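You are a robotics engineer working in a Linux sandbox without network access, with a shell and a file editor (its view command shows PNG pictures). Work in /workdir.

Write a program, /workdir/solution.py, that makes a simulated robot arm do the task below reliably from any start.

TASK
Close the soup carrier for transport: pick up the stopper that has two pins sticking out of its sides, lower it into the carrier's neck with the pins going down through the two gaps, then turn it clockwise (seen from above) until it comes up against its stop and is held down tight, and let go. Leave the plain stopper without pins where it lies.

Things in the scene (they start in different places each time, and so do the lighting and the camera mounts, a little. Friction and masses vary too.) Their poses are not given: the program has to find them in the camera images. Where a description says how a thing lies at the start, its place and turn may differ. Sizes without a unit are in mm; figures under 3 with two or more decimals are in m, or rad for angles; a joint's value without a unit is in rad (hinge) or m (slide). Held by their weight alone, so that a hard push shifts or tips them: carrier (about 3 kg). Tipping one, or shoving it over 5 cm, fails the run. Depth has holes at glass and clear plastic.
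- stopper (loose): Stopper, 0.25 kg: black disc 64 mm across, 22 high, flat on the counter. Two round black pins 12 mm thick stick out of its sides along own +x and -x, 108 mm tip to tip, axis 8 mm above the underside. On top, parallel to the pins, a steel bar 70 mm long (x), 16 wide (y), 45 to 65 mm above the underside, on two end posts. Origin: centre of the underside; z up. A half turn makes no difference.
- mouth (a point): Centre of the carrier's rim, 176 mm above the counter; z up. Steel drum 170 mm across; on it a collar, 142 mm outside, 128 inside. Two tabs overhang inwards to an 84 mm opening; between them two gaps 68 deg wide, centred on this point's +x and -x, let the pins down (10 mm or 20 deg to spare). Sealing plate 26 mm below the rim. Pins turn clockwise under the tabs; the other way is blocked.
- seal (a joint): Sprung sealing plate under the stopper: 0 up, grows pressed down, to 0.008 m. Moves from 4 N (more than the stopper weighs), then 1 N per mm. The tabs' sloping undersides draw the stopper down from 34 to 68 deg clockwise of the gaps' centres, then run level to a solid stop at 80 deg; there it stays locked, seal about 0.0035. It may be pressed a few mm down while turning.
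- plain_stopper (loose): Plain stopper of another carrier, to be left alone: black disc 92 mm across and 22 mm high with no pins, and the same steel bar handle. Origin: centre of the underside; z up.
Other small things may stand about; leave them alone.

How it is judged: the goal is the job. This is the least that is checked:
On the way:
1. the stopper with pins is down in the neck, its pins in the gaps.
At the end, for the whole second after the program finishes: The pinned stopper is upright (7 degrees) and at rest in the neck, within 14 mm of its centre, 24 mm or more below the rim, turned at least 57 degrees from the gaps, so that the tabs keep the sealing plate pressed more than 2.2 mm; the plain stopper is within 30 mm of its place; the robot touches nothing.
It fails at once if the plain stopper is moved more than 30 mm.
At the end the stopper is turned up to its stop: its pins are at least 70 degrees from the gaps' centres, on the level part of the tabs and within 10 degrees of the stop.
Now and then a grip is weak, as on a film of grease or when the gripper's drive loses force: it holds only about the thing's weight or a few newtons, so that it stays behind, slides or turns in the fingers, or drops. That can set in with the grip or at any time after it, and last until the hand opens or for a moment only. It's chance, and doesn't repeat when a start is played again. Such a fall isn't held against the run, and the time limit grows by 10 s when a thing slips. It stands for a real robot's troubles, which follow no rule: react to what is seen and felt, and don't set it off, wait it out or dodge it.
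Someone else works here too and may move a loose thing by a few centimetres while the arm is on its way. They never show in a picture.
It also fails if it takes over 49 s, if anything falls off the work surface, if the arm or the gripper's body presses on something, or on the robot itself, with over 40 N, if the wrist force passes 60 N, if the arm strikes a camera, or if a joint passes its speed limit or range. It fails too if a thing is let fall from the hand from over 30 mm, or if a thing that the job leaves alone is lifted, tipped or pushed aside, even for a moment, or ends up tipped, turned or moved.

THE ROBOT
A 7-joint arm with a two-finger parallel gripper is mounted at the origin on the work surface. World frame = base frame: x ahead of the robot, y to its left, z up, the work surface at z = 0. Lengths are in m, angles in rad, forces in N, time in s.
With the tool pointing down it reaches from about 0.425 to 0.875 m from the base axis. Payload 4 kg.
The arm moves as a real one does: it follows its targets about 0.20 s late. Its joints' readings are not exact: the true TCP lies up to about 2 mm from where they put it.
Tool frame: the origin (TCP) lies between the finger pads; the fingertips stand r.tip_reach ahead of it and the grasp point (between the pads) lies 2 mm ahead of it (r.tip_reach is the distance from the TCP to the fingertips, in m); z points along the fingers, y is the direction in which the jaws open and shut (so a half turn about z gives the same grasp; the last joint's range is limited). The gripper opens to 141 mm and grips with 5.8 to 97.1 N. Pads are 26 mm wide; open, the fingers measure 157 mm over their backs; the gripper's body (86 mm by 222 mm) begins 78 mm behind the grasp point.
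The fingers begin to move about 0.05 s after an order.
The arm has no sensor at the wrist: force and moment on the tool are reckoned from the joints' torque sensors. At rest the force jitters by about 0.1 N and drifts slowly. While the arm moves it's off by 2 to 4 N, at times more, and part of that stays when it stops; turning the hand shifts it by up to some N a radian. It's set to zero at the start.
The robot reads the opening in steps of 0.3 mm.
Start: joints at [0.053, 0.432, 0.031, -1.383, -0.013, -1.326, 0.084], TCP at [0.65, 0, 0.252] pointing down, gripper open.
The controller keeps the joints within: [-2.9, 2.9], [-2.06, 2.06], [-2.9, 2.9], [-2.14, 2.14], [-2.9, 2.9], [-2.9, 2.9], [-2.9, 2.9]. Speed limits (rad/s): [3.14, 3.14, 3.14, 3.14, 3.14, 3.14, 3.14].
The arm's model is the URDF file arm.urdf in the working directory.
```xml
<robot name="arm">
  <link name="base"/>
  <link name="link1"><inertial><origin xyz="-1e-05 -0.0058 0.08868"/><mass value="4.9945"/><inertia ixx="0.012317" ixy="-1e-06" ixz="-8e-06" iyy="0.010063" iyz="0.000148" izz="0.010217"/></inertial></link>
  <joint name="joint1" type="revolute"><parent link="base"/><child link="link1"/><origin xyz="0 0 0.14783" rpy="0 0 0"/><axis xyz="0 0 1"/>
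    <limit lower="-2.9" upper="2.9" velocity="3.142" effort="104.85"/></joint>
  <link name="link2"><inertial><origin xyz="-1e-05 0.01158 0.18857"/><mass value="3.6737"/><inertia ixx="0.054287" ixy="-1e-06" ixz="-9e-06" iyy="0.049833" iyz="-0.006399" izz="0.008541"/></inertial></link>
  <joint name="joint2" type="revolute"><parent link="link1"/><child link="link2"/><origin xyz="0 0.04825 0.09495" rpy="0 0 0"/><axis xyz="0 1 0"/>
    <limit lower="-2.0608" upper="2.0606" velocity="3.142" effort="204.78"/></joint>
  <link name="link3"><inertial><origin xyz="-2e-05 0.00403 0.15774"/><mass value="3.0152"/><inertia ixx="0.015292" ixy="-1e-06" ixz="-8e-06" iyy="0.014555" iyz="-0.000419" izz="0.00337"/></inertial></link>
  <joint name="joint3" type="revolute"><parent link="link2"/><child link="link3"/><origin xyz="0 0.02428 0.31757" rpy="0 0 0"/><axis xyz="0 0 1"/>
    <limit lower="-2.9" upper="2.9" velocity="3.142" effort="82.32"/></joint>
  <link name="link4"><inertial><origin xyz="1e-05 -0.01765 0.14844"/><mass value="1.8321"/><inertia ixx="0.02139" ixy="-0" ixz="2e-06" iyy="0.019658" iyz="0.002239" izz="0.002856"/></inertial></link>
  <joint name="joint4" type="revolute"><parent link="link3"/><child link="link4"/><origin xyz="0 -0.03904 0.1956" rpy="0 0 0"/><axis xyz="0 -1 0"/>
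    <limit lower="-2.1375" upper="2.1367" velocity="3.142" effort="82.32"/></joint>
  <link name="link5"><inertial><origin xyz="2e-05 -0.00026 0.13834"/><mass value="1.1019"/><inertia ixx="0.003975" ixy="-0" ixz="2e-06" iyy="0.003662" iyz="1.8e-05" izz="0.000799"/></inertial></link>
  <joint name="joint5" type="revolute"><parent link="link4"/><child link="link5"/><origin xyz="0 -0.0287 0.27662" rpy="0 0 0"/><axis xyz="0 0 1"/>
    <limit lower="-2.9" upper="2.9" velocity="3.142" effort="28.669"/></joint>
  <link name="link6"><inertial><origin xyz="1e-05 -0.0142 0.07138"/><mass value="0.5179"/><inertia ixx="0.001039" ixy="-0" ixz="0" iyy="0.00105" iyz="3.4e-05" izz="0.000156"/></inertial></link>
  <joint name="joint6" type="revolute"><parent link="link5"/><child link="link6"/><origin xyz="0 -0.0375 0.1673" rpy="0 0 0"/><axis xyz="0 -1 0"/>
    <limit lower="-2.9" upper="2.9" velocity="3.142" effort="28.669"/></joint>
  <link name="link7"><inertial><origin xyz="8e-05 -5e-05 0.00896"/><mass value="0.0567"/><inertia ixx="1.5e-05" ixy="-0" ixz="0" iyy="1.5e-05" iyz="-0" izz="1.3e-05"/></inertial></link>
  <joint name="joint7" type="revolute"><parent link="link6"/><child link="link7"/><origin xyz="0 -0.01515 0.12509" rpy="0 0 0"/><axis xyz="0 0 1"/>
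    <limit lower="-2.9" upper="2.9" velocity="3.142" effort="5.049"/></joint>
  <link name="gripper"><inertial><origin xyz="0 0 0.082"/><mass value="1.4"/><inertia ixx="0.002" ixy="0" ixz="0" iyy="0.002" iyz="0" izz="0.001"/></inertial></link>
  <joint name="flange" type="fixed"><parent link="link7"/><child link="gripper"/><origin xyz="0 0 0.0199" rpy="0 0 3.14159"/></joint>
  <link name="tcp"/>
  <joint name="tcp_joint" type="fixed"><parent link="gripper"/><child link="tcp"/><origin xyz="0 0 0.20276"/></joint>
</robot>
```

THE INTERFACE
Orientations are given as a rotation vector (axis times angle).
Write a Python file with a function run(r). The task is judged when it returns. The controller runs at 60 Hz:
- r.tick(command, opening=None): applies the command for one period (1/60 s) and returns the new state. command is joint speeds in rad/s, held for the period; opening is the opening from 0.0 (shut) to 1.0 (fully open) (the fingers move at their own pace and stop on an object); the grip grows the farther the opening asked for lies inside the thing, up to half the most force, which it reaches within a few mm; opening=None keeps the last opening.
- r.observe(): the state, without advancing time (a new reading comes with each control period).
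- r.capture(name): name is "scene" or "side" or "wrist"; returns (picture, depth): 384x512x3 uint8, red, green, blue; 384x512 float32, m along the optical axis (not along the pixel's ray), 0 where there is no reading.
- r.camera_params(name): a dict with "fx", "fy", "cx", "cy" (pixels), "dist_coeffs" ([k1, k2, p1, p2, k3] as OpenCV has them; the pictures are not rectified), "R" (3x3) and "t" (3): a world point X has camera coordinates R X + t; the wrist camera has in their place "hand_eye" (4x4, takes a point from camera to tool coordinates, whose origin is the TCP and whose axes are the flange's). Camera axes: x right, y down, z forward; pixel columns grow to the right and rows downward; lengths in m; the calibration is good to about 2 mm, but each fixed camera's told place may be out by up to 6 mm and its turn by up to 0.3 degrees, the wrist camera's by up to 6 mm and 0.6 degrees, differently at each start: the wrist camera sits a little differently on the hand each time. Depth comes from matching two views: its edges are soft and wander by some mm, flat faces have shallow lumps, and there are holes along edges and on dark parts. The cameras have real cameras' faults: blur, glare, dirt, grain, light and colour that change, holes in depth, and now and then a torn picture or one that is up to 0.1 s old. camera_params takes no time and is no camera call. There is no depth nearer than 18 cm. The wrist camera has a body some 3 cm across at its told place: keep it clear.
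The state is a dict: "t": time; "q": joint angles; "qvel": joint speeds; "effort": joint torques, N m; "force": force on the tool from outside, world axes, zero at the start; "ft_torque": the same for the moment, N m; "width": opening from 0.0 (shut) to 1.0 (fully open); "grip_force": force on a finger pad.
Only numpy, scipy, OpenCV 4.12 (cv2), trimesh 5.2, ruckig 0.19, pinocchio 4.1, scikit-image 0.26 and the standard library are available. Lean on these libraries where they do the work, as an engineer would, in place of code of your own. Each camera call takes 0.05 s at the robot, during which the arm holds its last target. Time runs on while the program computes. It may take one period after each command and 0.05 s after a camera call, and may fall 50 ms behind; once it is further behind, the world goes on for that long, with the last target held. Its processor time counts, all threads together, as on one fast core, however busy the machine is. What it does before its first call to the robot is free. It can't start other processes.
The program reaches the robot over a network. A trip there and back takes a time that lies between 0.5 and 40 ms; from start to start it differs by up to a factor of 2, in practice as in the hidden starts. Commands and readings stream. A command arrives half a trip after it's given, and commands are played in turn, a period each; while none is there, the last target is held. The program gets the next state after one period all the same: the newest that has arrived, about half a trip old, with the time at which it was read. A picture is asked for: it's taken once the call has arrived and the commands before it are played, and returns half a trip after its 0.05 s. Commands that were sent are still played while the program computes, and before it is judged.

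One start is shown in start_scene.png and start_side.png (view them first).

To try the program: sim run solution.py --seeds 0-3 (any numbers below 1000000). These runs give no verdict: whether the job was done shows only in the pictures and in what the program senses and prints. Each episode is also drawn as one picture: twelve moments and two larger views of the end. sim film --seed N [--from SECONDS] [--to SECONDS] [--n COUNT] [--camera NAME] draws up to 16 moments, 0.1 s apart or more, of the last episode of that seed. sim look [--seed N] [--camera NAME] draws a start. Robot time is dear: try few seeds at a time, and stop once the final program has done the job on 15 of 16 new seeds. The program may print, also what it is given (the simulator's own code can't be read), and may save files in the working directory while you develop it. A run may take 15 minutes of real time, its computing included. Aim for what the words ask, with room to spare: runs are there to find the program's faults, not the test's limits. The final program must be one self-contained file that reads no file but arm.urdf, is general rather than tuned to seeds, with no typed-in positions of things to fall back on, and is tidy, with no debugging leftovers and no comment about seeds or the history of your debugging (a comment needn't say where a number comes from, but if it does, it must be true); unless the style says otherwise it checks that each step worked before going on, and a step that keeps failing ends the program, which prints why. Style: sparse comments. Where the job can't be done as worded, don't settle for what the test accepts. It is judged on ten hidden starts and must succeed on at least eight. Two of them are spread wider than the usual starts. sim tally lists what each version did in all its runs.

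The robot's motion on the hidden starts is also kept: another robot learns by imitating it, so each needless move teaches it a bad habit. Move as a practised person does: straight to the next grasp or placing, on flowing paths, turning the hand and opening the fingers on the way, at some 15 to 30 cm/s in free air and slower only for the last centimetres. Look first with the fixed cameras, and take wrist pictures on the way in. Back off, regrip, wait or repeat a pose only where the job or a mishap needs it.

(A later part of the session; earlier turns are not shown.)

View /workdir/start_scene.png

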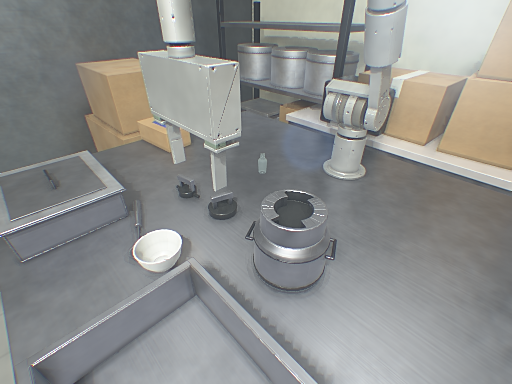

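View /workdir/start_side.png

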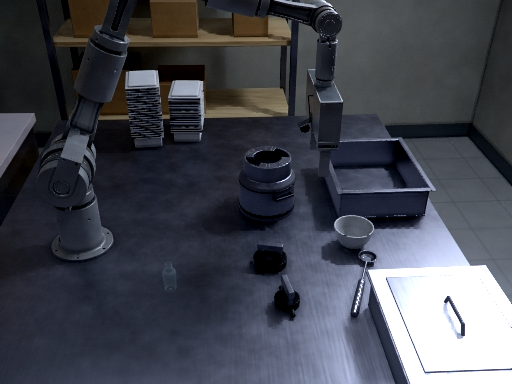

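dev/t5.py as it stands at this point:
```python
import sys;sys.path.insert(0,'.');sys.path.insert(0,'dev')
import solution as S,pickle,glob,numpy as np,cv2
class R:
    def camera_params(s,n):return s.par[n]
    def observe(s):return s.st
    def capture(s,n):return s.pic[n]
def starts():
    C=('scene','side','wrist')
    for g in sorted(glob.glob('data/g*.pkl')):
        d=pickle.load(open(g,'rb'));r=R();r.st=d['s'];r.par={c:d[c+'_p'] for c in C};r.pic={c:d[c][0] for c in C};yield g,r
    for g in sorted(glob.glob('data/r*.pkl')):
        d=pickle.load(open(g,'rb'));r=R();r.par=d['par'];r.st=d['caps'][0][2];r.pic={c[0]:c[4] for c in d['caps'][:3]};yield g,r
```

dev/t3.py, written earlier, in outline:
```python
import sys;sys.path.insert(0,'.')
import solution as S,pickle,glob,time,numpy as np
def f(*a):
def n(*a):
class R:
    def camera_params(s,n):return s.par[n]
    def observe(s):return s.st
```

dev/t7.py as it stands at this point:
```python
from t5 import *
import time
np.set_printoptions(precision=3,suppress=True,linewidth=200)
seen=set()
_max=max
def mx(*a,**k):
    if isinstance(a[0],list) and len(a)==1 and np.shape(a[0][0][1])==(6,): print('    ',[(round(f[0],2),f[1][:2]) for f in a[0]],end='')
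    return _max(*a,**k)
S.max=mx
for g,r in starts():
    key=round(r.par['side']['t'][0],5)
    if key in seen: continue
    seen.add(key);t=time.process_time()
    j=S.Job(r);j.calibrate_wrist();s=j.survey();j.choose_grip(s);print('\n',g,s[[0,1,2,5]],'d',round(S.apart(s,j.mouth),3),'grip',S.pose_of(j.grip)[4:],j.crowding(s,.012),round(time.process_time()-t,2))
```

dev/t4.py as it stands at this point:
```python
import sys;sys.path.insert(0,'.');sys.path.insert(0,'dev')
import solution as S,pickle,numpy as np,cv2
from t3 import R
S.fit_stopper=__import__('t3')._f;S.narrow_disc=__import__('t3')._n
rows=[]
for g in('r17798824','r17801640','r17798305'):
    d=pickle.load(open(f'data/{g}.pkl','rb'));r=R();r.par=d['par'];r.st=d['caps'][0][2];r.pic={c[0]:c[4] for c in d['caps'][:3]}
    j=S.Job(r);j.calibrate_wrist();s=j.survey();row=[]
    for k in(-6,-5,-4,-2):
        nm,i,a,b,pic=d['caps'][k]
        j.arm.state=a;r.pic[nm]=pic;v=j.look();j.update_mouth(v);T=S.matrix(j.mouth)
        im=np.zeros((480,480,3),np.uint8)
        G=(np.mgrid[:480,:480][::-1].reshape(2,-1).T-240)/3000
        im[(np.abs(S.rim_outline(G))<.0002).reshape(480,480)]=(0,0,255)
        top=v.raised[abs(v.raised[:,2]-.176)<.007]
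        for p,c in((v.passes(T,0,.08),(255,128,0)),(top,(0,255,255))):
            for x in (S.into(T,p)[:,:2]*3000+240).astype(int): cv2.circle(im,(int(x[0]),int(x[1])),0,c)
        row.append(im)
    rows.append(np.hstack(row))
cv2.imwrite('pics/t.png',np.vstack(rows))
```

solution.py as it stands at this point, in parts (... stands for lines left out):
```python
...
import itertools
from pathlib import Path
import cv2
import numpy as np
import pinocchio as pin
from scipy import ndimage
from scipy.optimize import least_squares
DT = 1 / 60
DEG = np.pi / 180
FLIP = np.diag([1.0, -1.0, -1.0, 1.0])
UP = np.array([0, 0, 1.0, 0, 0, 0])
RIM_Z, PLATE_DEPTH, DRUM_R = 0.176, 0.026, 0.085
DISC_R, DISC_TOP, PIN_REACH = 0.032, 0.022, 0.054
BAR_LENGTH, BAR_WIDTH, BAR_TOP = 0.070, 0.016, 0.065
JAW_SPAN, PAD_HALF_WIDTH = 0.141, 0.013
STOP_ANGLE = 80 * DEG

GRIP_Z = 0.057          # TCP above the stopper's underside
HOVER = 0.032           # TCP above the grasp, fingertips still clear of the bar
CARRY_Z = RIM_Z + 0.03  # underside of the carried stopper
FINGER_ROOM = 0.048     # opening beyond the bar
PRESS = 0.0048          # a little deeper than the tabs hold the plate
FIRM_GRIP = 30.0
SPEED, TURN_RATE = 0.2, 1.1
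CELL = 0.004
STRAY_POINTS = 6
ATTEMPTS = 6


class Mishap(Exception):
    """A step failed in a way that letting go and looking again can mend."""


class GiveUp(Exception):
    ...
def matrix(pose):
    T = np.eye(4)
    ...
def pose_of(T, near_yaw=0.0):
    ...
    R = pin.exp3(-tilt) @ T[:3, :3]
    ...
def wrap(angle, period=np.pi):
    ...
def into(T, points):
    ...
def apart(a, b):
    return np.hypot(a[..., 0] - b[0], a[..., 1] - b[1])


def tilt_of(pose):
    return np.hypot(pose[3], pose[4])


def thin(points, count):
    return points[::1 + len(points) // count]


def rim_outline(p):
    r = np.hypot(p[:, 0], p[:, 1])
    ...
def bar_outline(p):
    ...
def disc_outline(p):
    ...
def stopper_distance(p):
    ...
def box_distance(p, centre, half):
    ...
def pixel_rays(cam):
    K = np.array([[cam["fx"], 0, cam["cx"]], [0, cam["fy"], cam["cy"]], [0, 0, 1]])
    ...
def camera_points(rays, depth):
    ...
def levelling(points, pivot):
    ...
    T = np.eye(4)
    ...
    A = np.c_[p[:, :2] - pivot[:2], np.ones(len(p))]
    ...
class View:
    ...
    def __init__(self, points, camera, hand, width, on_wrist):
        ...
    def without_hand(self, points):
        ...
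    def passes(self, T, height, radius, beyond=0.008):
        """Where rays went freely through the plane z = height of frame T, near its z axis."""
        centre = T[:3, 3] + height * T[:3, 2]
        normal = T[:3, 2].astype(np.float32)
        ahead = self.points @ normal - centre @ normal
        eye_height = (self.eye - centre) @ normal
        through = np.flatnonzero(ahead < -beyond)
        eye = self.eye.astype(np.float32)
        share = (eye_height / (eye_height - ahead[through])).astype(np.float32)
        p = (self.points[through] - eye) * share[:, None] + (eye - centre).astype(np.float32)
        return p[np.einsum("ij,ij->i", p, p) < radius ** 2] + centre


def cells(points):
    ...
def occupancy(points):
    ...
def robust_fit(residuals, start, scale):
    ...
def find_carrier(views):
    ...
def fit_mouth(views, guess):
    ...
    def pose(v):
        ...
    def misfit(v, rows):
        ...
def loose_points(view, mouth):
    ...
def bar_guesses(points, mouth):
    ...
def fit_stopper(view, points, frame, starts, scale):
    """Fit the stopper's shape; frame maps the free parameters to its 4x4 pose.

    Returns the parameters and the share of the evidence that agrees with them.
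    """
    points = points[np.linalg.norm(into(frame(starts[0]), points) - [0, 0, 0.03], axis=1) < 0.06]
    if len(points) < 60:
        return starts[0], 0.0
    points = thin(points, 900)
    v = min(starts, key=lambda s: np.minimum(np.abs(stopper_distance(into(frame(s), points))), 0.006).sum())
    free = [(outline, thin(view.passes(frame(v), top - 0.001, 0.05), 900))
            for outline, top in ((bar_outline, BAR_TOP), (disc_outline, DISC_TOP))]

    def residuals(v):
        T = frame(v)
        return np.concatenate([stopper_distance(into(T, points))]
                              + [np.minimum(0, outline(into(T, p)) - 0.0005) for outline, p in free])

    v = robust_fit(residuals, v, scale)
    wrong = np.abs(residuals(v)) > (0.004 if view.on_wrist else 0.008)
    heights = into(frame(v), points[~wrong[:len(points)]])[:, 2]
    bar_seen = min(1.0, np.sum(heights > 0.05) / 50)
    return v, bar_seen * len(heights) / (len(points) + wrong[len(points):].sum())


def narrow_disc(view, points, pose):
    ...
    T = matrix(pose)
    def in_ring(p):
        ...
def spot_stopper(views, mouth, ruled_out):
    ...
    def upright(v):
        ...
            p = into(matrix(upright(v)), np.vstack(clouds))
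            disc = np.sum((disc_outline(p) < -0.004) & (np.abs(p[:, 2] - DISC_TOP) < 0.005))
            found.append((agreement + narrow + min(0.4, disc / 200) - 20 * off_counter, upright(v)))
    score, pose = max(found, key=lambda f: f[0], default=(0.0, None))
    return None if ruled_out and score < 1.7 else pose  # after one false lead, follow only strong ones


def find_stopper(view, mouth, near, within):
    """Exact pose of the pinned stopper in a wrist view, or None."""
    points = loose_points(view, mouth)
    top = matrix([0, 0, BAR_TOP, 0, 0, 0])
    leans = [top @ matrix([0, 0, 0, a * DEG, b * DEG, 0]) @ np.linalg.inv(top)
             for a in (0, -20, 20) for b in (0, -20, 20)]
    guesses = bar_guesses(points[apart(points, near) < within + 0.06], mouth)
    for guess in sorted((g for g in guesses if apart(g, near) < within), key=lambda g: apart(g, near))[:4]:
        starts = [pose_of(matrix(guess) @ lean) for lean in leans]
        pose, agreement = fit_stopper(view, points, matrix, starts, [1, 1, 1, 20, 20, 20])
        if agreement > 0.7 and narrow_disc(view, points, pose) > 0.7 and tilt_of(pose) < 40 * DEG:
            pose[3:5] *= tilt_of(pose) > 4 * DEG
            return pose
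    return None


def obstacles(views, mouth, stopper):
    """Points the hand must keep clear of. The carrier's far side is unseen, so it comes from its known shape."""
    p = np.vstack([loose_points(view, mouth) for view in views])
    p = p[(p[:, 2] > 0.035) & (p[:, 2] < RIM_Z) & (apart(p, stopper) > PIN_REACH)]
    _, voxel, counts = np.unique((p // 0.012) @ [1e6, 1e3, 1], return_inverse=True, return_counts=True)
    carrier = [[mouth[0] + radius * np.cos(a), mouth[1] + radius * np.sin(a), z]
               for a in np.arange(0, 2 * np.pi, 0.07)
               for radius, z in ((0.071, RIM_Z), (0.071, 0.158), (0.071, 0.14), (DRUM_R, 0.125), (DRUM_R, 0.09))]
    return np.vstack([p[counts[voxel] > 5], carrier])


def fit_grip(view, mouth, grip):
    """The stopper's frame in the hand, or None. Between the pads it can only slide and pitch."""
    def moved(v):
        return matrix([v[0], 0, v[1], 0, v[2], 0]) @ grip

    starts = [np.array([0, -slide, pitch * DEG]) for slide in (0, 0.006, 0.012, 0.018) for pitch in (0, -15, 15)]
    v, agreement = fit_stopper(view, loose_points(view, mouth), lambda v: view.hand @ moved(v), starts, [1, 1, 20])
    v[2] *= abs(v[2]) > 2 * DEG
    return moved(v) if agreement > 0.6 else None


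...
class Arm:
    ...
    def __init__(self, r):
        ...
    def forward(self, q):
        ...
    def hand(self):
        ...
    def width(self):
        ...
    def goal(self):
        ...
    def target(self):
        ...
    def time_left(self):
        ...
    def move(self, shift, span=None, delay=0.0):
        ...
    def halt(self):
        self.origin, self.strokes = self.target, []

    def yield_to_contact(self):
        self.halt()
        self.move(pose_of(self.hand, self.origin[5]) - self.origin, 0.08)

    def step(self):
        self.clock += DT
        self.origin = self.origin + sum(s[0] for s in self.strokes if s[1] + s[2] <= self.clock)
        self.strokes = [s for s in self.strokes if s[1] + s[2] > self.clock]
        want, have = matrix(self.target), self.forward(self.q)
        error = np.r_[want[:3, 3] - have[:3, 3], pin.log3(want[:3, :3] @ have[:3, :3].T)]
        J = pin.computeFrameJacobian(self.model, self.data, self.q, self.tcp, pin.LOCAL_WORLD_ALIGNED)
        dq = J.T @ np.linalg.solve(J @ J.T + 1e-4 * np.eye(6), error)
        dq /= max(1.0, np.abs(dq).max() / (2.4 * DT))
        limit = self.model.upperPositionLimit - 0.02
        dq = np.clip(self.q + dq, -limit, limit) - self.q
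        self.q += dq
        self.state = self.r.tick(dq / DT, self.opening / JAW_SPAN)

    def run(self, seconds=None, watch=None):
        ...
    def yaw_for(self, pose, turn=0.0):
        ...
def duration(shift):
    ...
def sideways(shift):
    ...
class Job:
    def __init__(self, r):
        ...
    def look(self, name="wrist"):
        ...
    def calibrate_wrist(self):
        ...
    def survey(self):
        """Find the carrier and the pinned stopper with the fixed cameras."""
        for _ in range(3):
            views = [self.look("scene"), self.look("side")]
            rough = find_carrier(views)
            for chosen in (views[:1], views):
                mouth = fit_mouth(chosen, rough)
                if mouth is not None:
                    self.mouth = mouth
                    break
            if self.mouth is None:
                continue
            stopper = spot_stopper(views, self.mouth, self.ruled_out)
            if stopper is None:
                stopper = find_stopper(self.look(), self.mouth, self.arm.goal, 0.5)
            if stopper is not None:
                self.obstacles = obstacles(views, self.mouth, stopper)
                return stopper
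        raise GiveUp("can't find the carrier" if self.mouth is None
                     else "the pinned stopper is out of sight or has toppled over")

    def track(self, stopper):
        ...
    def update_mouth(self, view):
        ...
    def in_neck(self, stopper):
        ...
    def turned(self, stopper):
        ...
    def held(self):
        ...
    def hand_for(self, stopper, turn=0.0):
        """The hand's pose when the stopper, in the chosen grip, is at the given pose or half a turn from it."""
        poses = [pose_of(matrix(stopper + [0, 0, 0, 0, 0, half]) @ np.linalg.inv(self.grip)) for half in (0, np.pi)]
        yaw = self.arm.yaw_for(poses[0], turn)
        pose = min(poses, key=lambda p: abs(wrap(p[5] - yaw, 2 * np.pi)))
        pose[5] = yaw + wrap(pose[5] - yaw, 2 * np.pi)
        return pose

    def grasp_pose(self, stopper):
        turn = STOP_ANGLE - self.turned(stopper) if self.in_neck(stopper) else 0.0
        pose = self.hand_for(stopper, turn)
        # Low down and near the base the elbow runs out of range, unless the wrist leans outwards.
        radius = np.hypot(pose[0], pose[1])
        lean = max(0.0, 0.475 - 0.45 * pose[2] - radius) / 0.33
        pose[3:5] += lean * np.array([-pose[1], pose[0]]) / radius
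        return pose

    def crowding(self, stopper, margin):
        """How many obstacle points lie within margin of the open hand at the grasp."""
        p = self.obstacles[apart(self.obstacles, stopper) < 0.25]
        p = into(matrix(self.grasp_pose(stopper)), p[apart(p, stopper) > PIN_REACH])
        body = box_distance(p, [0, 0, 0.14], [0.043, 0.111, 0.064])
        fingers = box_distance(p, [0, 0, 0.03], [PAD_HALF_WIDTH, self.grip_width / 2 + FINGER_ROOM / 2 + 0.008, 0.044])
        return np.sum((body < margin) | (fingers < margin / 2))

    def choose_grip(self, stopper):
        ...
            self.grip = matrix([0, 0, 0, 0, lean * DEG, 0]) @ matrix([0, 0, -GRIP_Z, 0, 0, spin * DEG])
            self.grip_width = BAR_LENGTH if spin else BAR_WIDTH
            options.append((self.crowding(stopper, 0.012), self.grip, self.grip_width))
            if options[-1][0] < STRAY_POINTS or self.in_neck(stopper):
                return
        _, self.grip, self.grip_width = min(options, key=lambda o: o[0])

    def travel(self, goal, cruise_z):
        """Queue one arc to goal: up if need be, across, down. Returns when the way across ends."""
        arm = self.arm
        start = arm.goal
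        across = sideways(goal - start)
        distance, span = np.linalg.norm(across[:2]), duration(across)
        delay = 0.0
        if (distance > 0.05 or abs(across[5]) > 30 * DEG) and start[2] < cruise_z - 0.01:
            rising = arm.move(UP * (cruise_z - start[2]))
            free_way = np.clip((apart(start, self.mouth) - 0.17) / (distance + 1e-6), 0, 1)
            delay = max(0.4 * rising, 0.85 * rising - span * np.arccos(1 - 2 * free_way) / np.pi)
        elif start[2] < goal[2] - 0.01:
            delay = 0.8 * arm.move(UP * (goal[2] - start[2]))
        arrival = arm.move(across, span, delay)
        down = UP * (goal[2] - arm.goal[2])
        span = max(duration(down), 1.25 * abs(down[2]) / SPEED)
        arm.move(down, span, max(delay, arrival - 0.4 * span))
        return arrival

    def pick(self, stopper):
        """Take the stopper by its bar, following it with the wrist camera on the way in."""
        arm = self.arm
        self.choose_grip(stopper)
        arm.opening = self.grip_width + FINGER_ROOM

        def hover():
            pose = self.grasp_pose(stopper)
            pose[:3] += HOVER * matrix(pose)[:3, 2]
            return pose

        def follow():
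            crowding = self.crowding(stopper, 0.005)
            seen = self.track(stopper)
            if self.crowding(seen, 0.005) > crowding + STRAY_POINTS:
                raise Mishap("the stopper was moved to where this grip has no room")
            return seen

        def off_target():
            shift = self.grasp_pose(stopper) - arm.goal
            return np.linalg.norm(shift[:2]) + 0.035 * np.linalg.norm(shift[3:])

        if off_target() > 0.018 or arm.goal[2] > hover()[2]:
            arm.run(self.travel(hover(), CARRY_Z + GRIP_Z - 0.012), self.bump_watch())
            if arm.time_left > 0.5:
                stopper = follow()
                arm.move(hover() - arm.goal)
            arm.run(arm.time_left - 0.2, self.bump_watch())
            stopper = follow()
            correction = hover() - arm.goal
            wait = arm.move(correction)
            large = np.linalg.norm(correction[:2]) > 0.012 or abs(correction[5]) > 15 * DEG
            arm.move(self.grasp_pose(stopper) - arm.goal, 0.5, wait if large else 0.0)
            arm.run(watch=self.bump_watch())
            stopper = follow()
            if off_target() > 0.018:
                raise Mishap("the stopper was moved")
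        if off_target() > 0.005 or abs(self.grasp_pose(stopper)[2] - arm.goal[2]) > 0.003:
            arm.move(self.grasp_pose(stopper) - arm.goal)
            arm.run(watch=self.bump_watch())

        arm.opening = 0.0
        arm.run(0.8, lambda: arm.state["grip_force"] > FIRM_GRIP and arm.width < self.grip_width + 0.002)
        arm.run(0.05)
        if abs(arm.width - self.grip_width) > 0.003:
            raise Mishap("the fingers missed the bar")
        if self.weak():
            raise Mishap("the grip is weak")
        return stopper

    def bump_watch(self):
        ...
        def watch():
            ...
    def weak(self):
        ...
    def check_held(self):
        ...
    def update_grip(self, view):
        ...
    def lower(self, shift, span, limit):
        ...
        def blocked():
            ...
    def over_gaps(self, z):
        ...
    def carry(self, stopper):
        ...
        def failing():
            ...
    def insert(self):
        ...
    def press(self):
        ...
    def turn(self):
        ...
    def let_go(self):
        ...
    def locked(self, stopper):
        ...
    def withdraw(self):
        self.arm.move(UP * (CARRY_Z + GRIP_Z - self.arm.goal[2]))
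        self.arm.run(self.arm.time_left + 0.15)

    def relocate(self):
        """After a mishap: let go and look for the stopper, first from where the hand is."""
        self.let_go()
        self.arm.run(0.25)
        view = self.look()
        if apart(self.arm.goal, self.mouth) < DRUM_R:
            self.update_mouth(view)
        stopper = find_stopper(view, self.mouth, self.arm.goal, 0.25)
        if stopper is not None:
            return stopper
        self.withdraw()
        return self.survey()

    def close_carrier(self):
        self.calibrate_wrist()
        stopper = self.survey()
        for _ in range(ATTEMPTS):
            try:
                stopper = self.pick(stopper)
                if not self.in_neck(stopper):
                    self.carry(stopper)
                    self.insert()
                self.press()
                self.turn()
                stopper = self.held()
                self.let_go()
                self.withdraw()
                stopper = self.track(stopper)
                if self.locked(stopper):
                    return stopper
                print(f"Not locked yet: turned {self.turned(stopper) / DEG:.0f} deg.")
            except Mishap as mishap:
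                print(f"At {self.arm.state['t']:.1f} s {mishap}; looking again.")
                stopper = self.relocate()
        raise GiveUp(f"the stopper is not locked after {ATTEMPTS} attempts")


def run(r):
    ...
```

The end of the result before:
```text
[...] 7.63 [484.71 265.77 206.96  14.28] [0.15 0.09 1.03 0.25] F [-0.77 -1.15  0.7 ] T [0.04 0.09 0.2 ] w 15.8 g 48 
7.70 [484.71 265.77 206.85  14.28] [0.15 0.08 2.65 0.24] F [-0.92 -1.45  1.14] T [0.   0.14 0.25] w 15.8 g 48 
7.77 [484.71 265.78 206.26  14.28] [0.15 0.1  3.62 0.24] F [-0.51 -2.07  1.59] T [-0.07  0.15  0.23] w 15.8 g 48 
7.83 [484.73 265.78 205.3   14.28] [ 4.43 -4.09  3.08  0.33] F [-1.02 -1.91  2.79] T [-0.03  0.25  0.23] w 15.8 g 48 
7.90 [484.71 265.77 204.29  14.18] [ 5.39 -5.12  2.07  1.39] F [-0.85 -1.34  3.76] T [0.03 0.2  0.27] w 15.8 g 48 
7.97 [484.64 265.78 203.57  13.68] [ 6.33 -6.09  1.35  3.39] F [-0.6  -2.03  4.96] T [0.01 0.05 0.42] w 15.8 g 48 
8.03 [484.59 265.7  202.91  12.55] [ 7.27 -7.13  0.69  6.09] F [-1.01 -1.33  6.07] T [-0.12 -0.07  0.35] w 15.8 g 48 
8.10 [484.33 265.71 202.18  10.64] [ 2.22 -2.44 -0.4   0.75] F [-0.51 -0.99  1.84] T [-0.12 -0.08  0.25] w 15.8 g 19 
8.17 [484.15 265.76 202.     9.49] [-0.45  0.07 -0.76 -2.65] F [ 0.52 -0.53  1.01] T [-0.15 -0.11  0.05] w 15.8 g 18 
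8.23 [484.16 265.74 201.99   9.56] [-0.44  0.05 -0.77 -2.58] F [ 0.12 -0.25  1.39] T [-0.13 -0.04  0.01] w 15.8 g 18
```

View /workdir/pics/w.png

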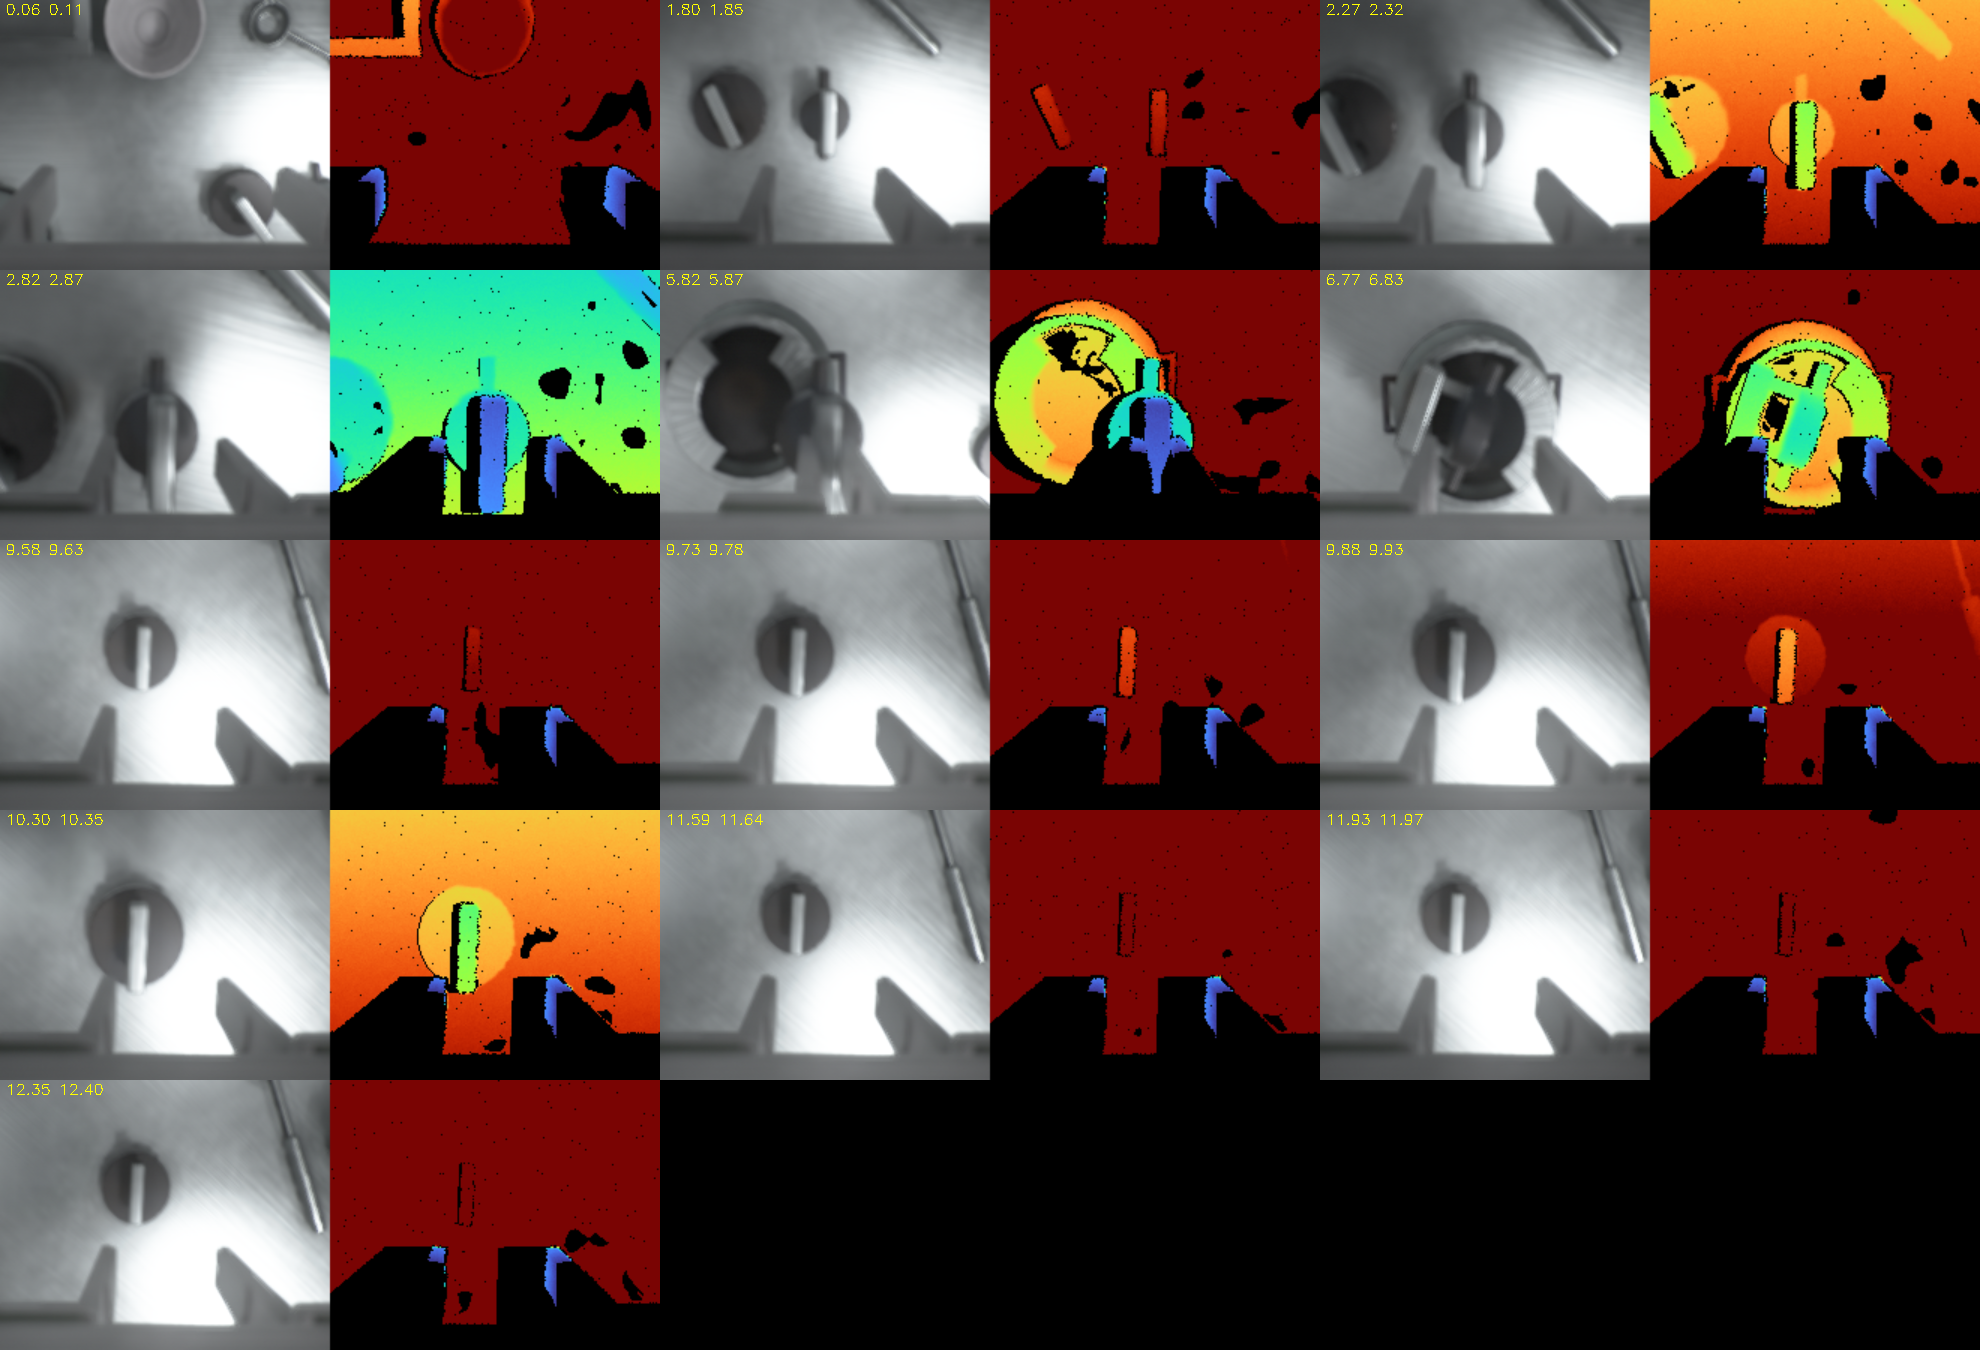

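```bash
cd /workdir; cp solution.py dev/v_before_righting.py; export OMP_NUM_THREADS=1 OPENBLAS_NUM_THREADS=1; python - <<'E'
s=open('solution.py').read()
def rep(a,b):
    global s
    assert s.count(a)==1,(s.count(a),a);s=s.replace(a,b)
rep("""def thin(points""","""def toppled(stopper):
    return tilt_of(stopper) > 35 * DEG


def slide(x, y, z):
    return matrix([x, y, z, 0, 0, 0])


def rotate(about_x=0.0, about_y=0.0, about_z=0.0):
    return matrix([0, 0, 0, about_x * DEG, about_y * DEG, about_z * DEG])


def thin(points""")
rep("""        ahead = self.points @ normal - centre @ normal
        eye_height = (self.eye - centre) @ normal
""","""        normal *= np.sign((self.eye - centre) @ normal)
        ahead = self.points @ normal - centre @ normal
        eye_height = (self.eye - centre) @ normal
""")
rep("""    points = points[np.linalg.norm(into(frame(starts[0]), points) - [0, 0, 0.03], axis=1) < 0.06]
    if len(points) < 60:
        return starts[0], 0.0
    points = thin(points, 900)
    v = min(starts, key=lambda s: np.minimum(np.abs(stopper_distance(into(frame(s), points))), 0.006).sum())
""","""    points = points[apart(points, frame(starts[0])[:3, 3]) < 0.14]
    sample = thin(points, 900)
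    v = min(starts, key=lambda s: np.minimum(np.abs(stopper_distance(into(frame(s), sample))), 0.006).sum())
    points = points[np.linalg.norm(into(frame(v), points) - [0, 0, 0.03], axis=1) < 0.06]
    if len(points) < 60:
        return v, 0.0
    points = thin(points, 900)
""")
a=s.index("def find_stopper(");b=s.index("def obstacles(")
s=s[:a]+'''def find_stopper(view, mouth, near, within):
    """Exact pose of the pinned stopper in a wrist view, standing or else toppled, or None."""
    points = loose_points(view, mouth)
    guesses = bar_guesses(points[apart(points, near) < within + 0.06], mouth)
    guesses = sorted((g for g in guesses if apart(g, near) < within), key=lambda g: apart(g, near))[:6]
    # The blob is the bar's top if it stands, and mostly the disc's upper edge if it is toppled.
    standing = [rotate(a, b) @ slide(0, 0, -BAR_TOP) for a in (0, -20, 20) for b in (0, -20, 20)]
    lying = [rotate(about_z=side) @ rotate(roll) @ slide(0, -y, -z) for side in (0, 180) for roll in (50, 70, 90, 119)
             for y, z in ((0.028, 0.004), (0.028, 0.014), (0.004, 0.06))]
    for postures, guess in itertools.product((standing, lying), guesses):
        starts = [pose_of(matrix(guess) @ slide(0, 0, BAR_TOP) @ posture) for posture in postures]
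        pose, agreement = fit_stopper(view, points, matrix, starts, [1, 1, 1, 20, 20, 20])
        if toppled(pose) and agreement > 0.8:
            return pose
        if not toppled(pose) and agreement > 0.7 and narrow_disc(view, points, pose) > 0.7:
            pose[3:5] *= tilt_of(pose) > 4 * DEG
            return pose
    return None


'''+s[b:]
rep("(p[:, 2] > 0.035) & (p[:, 2] < RIM_Z)","(p[:, 2] > 0.013) & (p[:, 2] < RIM_Z)")
rep("""    starts = [np.array([0, -slide, pitch * DEG]) for slide in""","""    starts = [np.array([0, -sag, pitch * DEG]) for sag in""")
rep("""        want, have = matrix(self.target), self.forward(self.q)
        error = np.r_[want[:3, 3] - have[:3, 3], pin.log3(want[:3, :3] @ have[:3, :3].T)]
        J = pin.computeFrameJacobian(self.model, self.data, self.q, self.tcp, pin.LOCAL_WORLD_ALIGNED)
        dq = J.T @ np.linalg.solve(J @ J.T + 1e-4 * np.eye(6), error)
""","""        dq = self.towards(self.q, self.target)
""")
rep("""    def step(self):""",'''    def towards(self, q, pose):
        want, have = matrix(pose), self.forward(q)
        error = np.r_[want[:3, 3] - have[:3, 3], pin.log3(want[:3, :3] @ have[:3, :3].T)]
        J = pin.computeFrameJacobian(self.model, self.data, q, self.tcp, pin.LOCAL_WORLD_ALIGNED)
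        return J.T @ np.linalg.solve(J @ J.T + 1e-4 * np.eye(6), error)

    def can_reach(self, poses):
        """Whether the joints stay in range, the wrist neither straight nor folded, on the way through poses."""
        q = self.q.copy()
        for start, end in itertools.pairwise([self.goal, *poses]):
            for pose in np.linspace(start, end, 16):
                q += self.towards(q, pose)
                if np.any(np.abs(q) > self.model.upperPositionLimit - 0.04) or not 0.3 < abs(q[5]) < 2.0:
                    return False
        return True

    def step(self):''')
rep("""    def grasp_pose(self, stopper):
""","""    def grasp_pose(self, stopper):
        if toppled(stopper):
            T = matrix(stopper)
            return pose_of(T @ rotate(about_z=0 if T[2, 1] > 0 else 180) @ np.linalg.inv(self.grip), self.arm.goal[5])
""")
a=s.index("    def crowding");b=s.index("    def travel")
s=s[:a]+'''    def crowding(self, hand, margin):
        """How many obstacle points lie within margin of the open hand and the wrist."""
        p = into(matrix(hand), self.obstacles[apart(self.obstacles, hand) < 0.45])
        body = np.minimum(box_distance(p, [0, 0, 0.14], [0.043, 0.111, 0.064]),
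                          box_distance(p, [0.02, 0, 0.28], [0.08, 0.06, 0.12]))
        fingers = box_distance(p, [0, 0, 0.03], [PAD_HALF_WIDTH, (self.grip_width + FINGER_ROOM) / 2 + 0.008, 0.044])
        return np.sum((body < margin) | (fingers < margin / 2))

    def choose_grip(self, stopper):
        """Across the bar, hand upright, if there is room; else by the bar's ends or leaning."""
        options = []
        for lean, spin in itertools.product((0, -15, 15, -28, 28), (0, 90)):
            self.grip = rotate(about_y=lean) @ slide(0, 0, -GRIP_Z) @ rotate(about_z=spin)
            self.grip_width = BAR_LENGTH if spin else BAR_WIDTH
            options.append((self.crowding(self.grasp_pose(stopper), 0.012), self.grip, self.grip_width))
            if options[-1][0] < STRAY_POINTS or self.in_neck(stopper):
                return
        _, self.grip, self.grip_width = min(options, key=lambda o: o[0])

    def free_spots(self, near):
        spots = np.mgrid[-4:5, -4:5].reshape(2, -1).T * 0.06 + near[:2]
        spots = [s for s in spots[np.argsort(apart(spots, near))] if 0.48 < np.hypot(*s) < 0.72
                 and apart(s, self.mouth) > 0.22 and np.sum(apart(self.obstacles, s) < 0.09) < STRAY_POINTS]
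        return spots[:5]

    def plan_righting(self, stopper):
        """Choose a leaning grip on the toppled stopper's bar ends. Returns the hand's pose for setting it down."""
        def above(pose):
            return np.r_[pose[:2], CRUISE_Z, pose[3:]]

        support = RIM_Z if apart(stopper, self.mouth) < DRUM_R else 0.0
        self.grip_width = BAR_LENGTH
        spots = self.free_spots(stopper)
        for lean, spin in itertools.product((38, 25, 12), sorted((90, -90), key=lambda s: s)):
            swing = tilt_of(stopper) / DEG - lean
            self.grip = np.linalg.inv(slide(0, 0, GRIP_Z - 0.002) @ rotate(-swing) @ rotate(about_z=spin))
            grasp = self.grasp_pose(stopper)
            tips = self.r.tip_reach * np.cos(tilt_of(grasp)) + PAD_HALF_WIDTH * np.sin(tilt_of(grasp))
            self.grip = slide(0, 0, -max(0.0, support + 0.004 + tips - grasp[2]) / np.cos(tilt_of(grasp))) @ self.grip
            grasp = self.grasp_pose(stopper)
            if self.crowding(grasp, 0.008) >= STRAY_POINTS or not self.arm.can_reach([above(grasp), grasp]):
                continue
            # Let go at this tilt or less, it falls onto its underside.
            rest = max(np.clip(swing - 45, 0, 28), swing - 67)
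            for spot, turn in itertools.product(spots, (0, 45, -45, 90, -90, 135, -135)):
                T = slide(*spot, DISC_R * np.sin(rest * DEG) + 0.002) @ rotate(about_z=grasp[5] / DEG - spin + turn)
                place = pose_of(T @ rotate(rest) @ np.linalg.inv(self.grip), grasp[5])
                if (self.crowding(place, 0.015) < STRAY_POINTS
                        and self.arm.can_reach([above(grasp), above(place), place])):
                    return place
        raise GiveUp("the stopper has toppled where the hand can't set it upright")

    def set_upright(self, stopper):
        arm = self.arm
        place = self.plan_righting(stopper)
        self.pick(stopper)
        self.travel(place + 0.02 * UP, CRUISE_Z)
        arm.run(arm.time_left - 0.1, self.check_held)
        self.lower(-0.02 * UP, 0.8, 8)

'''.replace("sorted((90, -90), key=lambda s: s)","(90, -90)")+s[b:]
rep("abs(across[5]) > 30 * DEG)","np.linalg.norm(across[3:]) > 30 * DEG)")
rep("""        self.choose_grip(stopper)
        arm.opening""","""        arm.opening""")
rep("""            crowding = self.crowding(stopper, 0.005)
            seen = self.track(stopper)
            if self.crowding(seen, 0.005) > crowding + STRAY_POINTS:
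                raise Mishap("the stopper was moved to where this grip has no room")
""","""            seen = self.track(stopper)
            before, now = (self.crowding(self.grasp_pose(s), 0.005) for s in (stopper, seen))
            if toppled(seen) != toppled(stopper) or now > before + STRAY_POINTS:
                raise Mishap("the stopper lies so that this grip won't do")
""")
s=s.replace("CARRY_Z + GRIP_Z - 0.012","CRUISE_Z - 0.012").replace("CARRY_Z + GRIP_Z - self","CRUISE_Z - self")
rep("FINGER_ROOM = 0.048 ","CRUISE_Z = CARRY_Z + GRIP_Z\nFINGER_ROOM = 0.048 ")
rep("""                stopper = self.pick(stopper)
""","""                if toppled(stopper):
                    print("The stopper has toppled; setting it upright.")
                    self.set_upright(stopper)
                    stopper = self.relocate()
                    continue
                self.choose_grip(stopper)
                stopper = self.pick(stopper)
""")
rep("ATTEMPTS = 6","ATTEMPTS = 8")
rep('''"the pinned stopper is out of sight or has toppled over")''','''"can't find the pinned stopper")''')
rep('''        raise GiveUp("can't find the carrier" if self.mouth is None
                     else "can't''','''        raise GiveUp("can't find the carrier" if self.mouth is None else "can't''')
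rep('''"""After a mishap: let go and look''','''"""Let go and look''')
open('solution.py','w').write(s)
E
cat > dev/t9.py <<'E'
from t5 import *
import t3,time
for g,t0 in(('r18588933',5),('r19120763',6.5),('r19143677',4.9)):
    d=pickle.load(open(f'data/{g}.pkl','rb'));r=R();r.tip_reach=.014;r.par=d['par'];r.st=d['caps'][0][2];r.pic={c[0]:c[4] for c in d['caps'][:3]}
    f,n=S.fit_stopper,S.narrow_disc;S.fit_stopper,S.narrow_disc=t3._f,t3._n
    j=S.Job(r);j.calibrate_wrist();s=j.survey();S.fit_stopper,S.narrow_disc=f,n
    for nm,i,a,b,pic in [c for c in d['caps'] if c[0]=='wrist' and c[2]['t']>t0][:1]:
        j.arm.state=a;j.arm.q=a['q'].copy();j.arm.origin=S.pose_of(j.arm.hand);r.pic[nm]=pic;v=j.look()
        s=S.find_stopper(v,j.mouth,j.arm.goal,.25);print(g,s,s is not None and np.degrees(S.tilt_of(s)))
        if s is not None:
            t=time.process_time()
            try: p=j.plan_righting(s);print('  now',j.arm.goal,'grasp',j.grasp_pose(s),'place',p,time.process_time()-t)
            except S.GiveUp as e: print(e,j.free_spots(s))
E
python dev/t9.py;  python dev/t7.py | grep data/ | cut -c1-100
```

```text
      fit [ 0.6194  0.0364  0.0173 -0.3373 -0.0897 -2.8817] 0.0 0.001s
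      fit [ 0.4652 -0.1012 -0.     -0.0228 -0.0197 -3.0933] 0.75 0.013s
      narrow 0.51
      fit [ 0.4652 -0.1011 -0.     -0.0228 -0.0194 -3.0921] 0.74 0.012s
      narrow 0.5
      fit [ 0.7177 -0.176   0.0022 -0.3725 -0.2363  0.6138] 0.41 0.015s
      fit [0.6127 0.0617 0.0504 1.518  0.4037 0.2599] 0.0 0.001s
      fit [ 0.4573 -0.0786  0.0436  2.1473  0.1405 -0.0072] 0.56 0.012s
      fit [ 0.457  -0.0785  0.0435  2.1444  0.1542  0.0075] 0.55 0.012s
      fit [ 0.691  -0.1511  0.0347  1.363   1.3089  0.9933] 0.81 0.010s
r18588933 [ 0.691  -0.1511  0.0347  1.363   1.3089  0.9933] 108.27260047572442
the stopper has toppled where the hand can't set it upright [array([ 0.631 , -0.1511]), array([ 0.571 , -0.1511]), array([ 0.571 , -0.2111]), array([ 0.571 , -0.2711]), array([ 0.511 , -0.2711])]
      fit [ 0.4675  0.2709  0.1606  0.6281  0.4471 -3.0202] 0.57 0.020s
      fit [ 0.4675  0.2709  0.1606  0.6281  0.4471 -3.0202] 0.57 0.019s
      fit [ 0.4754  0.224   0.1814 -1.5049 -0.201  -3.0106] 0.92 0.009s
r19120763 [ 0.4754  0.224   0.1814 -1.5049 -0.201  -3.0106] 86.98956186873664
  now [ 0.4787  0.2295  0.2603 -0.     -0.0013  0.4941] grasp [ 0.4666  0.2899  0.199  -0.6572 -0.0892 -1.4387] place [ 0.5967  0.0347  0.0723  0.7786  0.1034 -1.4387] 0.009478941000000018
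r19143677 None False
 data/g17482641.pkl [ 0.587 -0.397 -0.001  2.835] d 0.62 grip [0. 0.] 0 0.28
 data/g17482644.pkl [ 0.471 -0.278 -0.     2.309] d 0.449 grip [0. 0.] 0 0.23
 data/g17482650.pkl [ 0.535 -0.426  0.001  1.916] d 0.657 grip [0. 0.] 0 0.32
 data/g17482721.pkl [ 0.578 -0.388 -0.001  2.792] d 0.592 grip [0. 0.] 0 0.25
 data/g17485892.pkl [ 0.522 -0.096  0.     1.831] d 0.218 grip [0. 0.] 0 0.16
 data/g17486215.pkl [ 0.527 -0.301 -0.002  1.925] d 0.572 grip [0. 0.] 0 0.22
 data/g17486848.pkl [ 0.655 -0.183 -0.     1.686] d 0.458 grip [0. 0.] 0 0.23
 data/g17486886.pkl [ 0.519 -0.3    0.    -3.042] d 0.572 grip [0. 0.] 0 0.22
 data/g18720443.pkl [ 0.59  -0.354  0.001  1.978] d 0.472 grip [0. 0.] 0 0.28
 data/g18720487.pkl [ 0.475 -0.197 -0.003  1.385] d 0.436 grip [0. 0.] 0 0.25
 data/g18720504.pkl [ 0.665 -0.059 -0.001  1.785] d 0.208 grip [0. 0.] 7 0.22
 data/g18720505.pkl [ 0.45  -0.267 -0.002  0.731] d 0.482 grip [0. 0.] 0 0.22
 data/g18725761.pkl [ 0.67  -0.2   -0.     2.107] d 0.399 grip [0. 0.] 0 0.29
 data/g18725763.pkl [ 0.488 -0.168  0.     0.926] d 0.451 grip [0. 0.] 0 0.24
 data/g18725784.pkl [ 0.466 -0.308  0.001  1.079] d 0.656 grip [0. 0.] 0 0.19
 data/g18725786.pkl [ 0.4   -0.171 -0.001 -2.649] d 0.439 grip [0. 0.] 0 0.33
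 data/g18730560.pkl [ 0.429 -0.221 -0.002  3.136] d 0.522 grip [0. 0.] 0 0.29
 data/g18730920.pkl [ 0.542  0.012  0.    -2.558] d 0.253 grip [0. 0.] 0 0.27
 data/g18730921.pkl [ 0.54  -0.397  0.002  1.262] d 0.633 grip [0. 0.] 0 0.25
 data/g18730962.pkl [ 0.614 -0.108 -0.    -2.533] d 0.391 grip [0. 0.] 0 0.34
 data/g18735661.pkl [ 0.516 -0.171  0.004  2.448] d 0.41 grip [0. 0.] 0 0.27
 data/g18736103.pkl [ 0.417 -0.336  0.     2.095] d 0.633 grip [0. 0.] 0 0.29
 data/g18736194.pkl [ 0.603 -0.161 -0.    -2.995] d 0.31 grip [0. 0.] 0 0.26
 data/g18736326.pkl [ 0.548 -0.362 -0.     2.048] d 0.445 grip [0. 0.] 0 0.24
 data/g18741127.pkl [ 0.535 -0.237 -0.    -2.827] d 0.542 grip [0. 0.] 0 0.3
 data/g18741379.pkl [ 0.479 -0.395 -0.     2.848] d 0.762 grip [0. 0.] 0 0.28
 data/g18741851.pkl [ 0.566 -0.235 -0.001  1.546] d 0.506 grip [0. 0.] 0 0.25
 data/g18746159.pkl [ 0.42  -0.168 -0.002  2.03 ] d 0.403 grip [0. 0.] 0 0.17
 data/g18746594.pkl [ 0.395 -0.399 -0.001  2.403] d 0.581 grip [0. 0.] 0 0.26
 data/g18747077.pkl [ 0.638  0.001 -0.     1.722] d 0.162 grip [0.    1.571] 136 0.27
 data/g18747083.pkl [ 0.471 -0.359 -0.001  2.329] d 0.427 grip [0. 0.] 0 0.21
 data/r18507244.pkl [ 0.591  0.055 -0.002  1.398] d 0.22 grip [0. 0.] 0 0.2
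 data/r18509386.pkl [ 0.499 -0.269 -0.003  1.201] d 0.434 grip [0. 0.] 0 0.2
 data/r18514353.pkl [ 0.571 -0.136 -0.     2.259] d 0.31 grip [0. 0.] 0 0.28
 data/r18515247.pkl [ 0.514 -0.177 -0.     2.697] d 0.435 grip [0. 0.] 0 0.25
 data/r18588933.pkl [ 0.589 -0.174  0.     1.696] d 0.323 grip [0. 0.] 0 0.28
 data/r18608665.pkl [ 0.613 -0.159 -0.     2.08 ] d 0.52 grip [0. 0.] 0 0.21
 data/r18635420.pkl [ 0.507  0.01  -0.001  1.149] d 0.211 grip [0. 0.] 0 0.2
 data/r19089525.pkl [ 0.471 -0.19  -0.001  0.943] d 0.317 grip [0. 0.] 0 0.3
 data/r19120763.pkl [ 0.538 -0.238 -0.002 -2.88 ] d 0.473 grip [0. 0.] 15 0.27
 data/r19143677.pkl [ 0.425 -0.06  -0.001 -2.27 ] d 0.276 grip [0. 0.] 0 0.32
 data/r19169707.pkl [ 0.606 -0.05  -0.001  0.755] d 0.347 grip [0. 0.] 0 0.18
```

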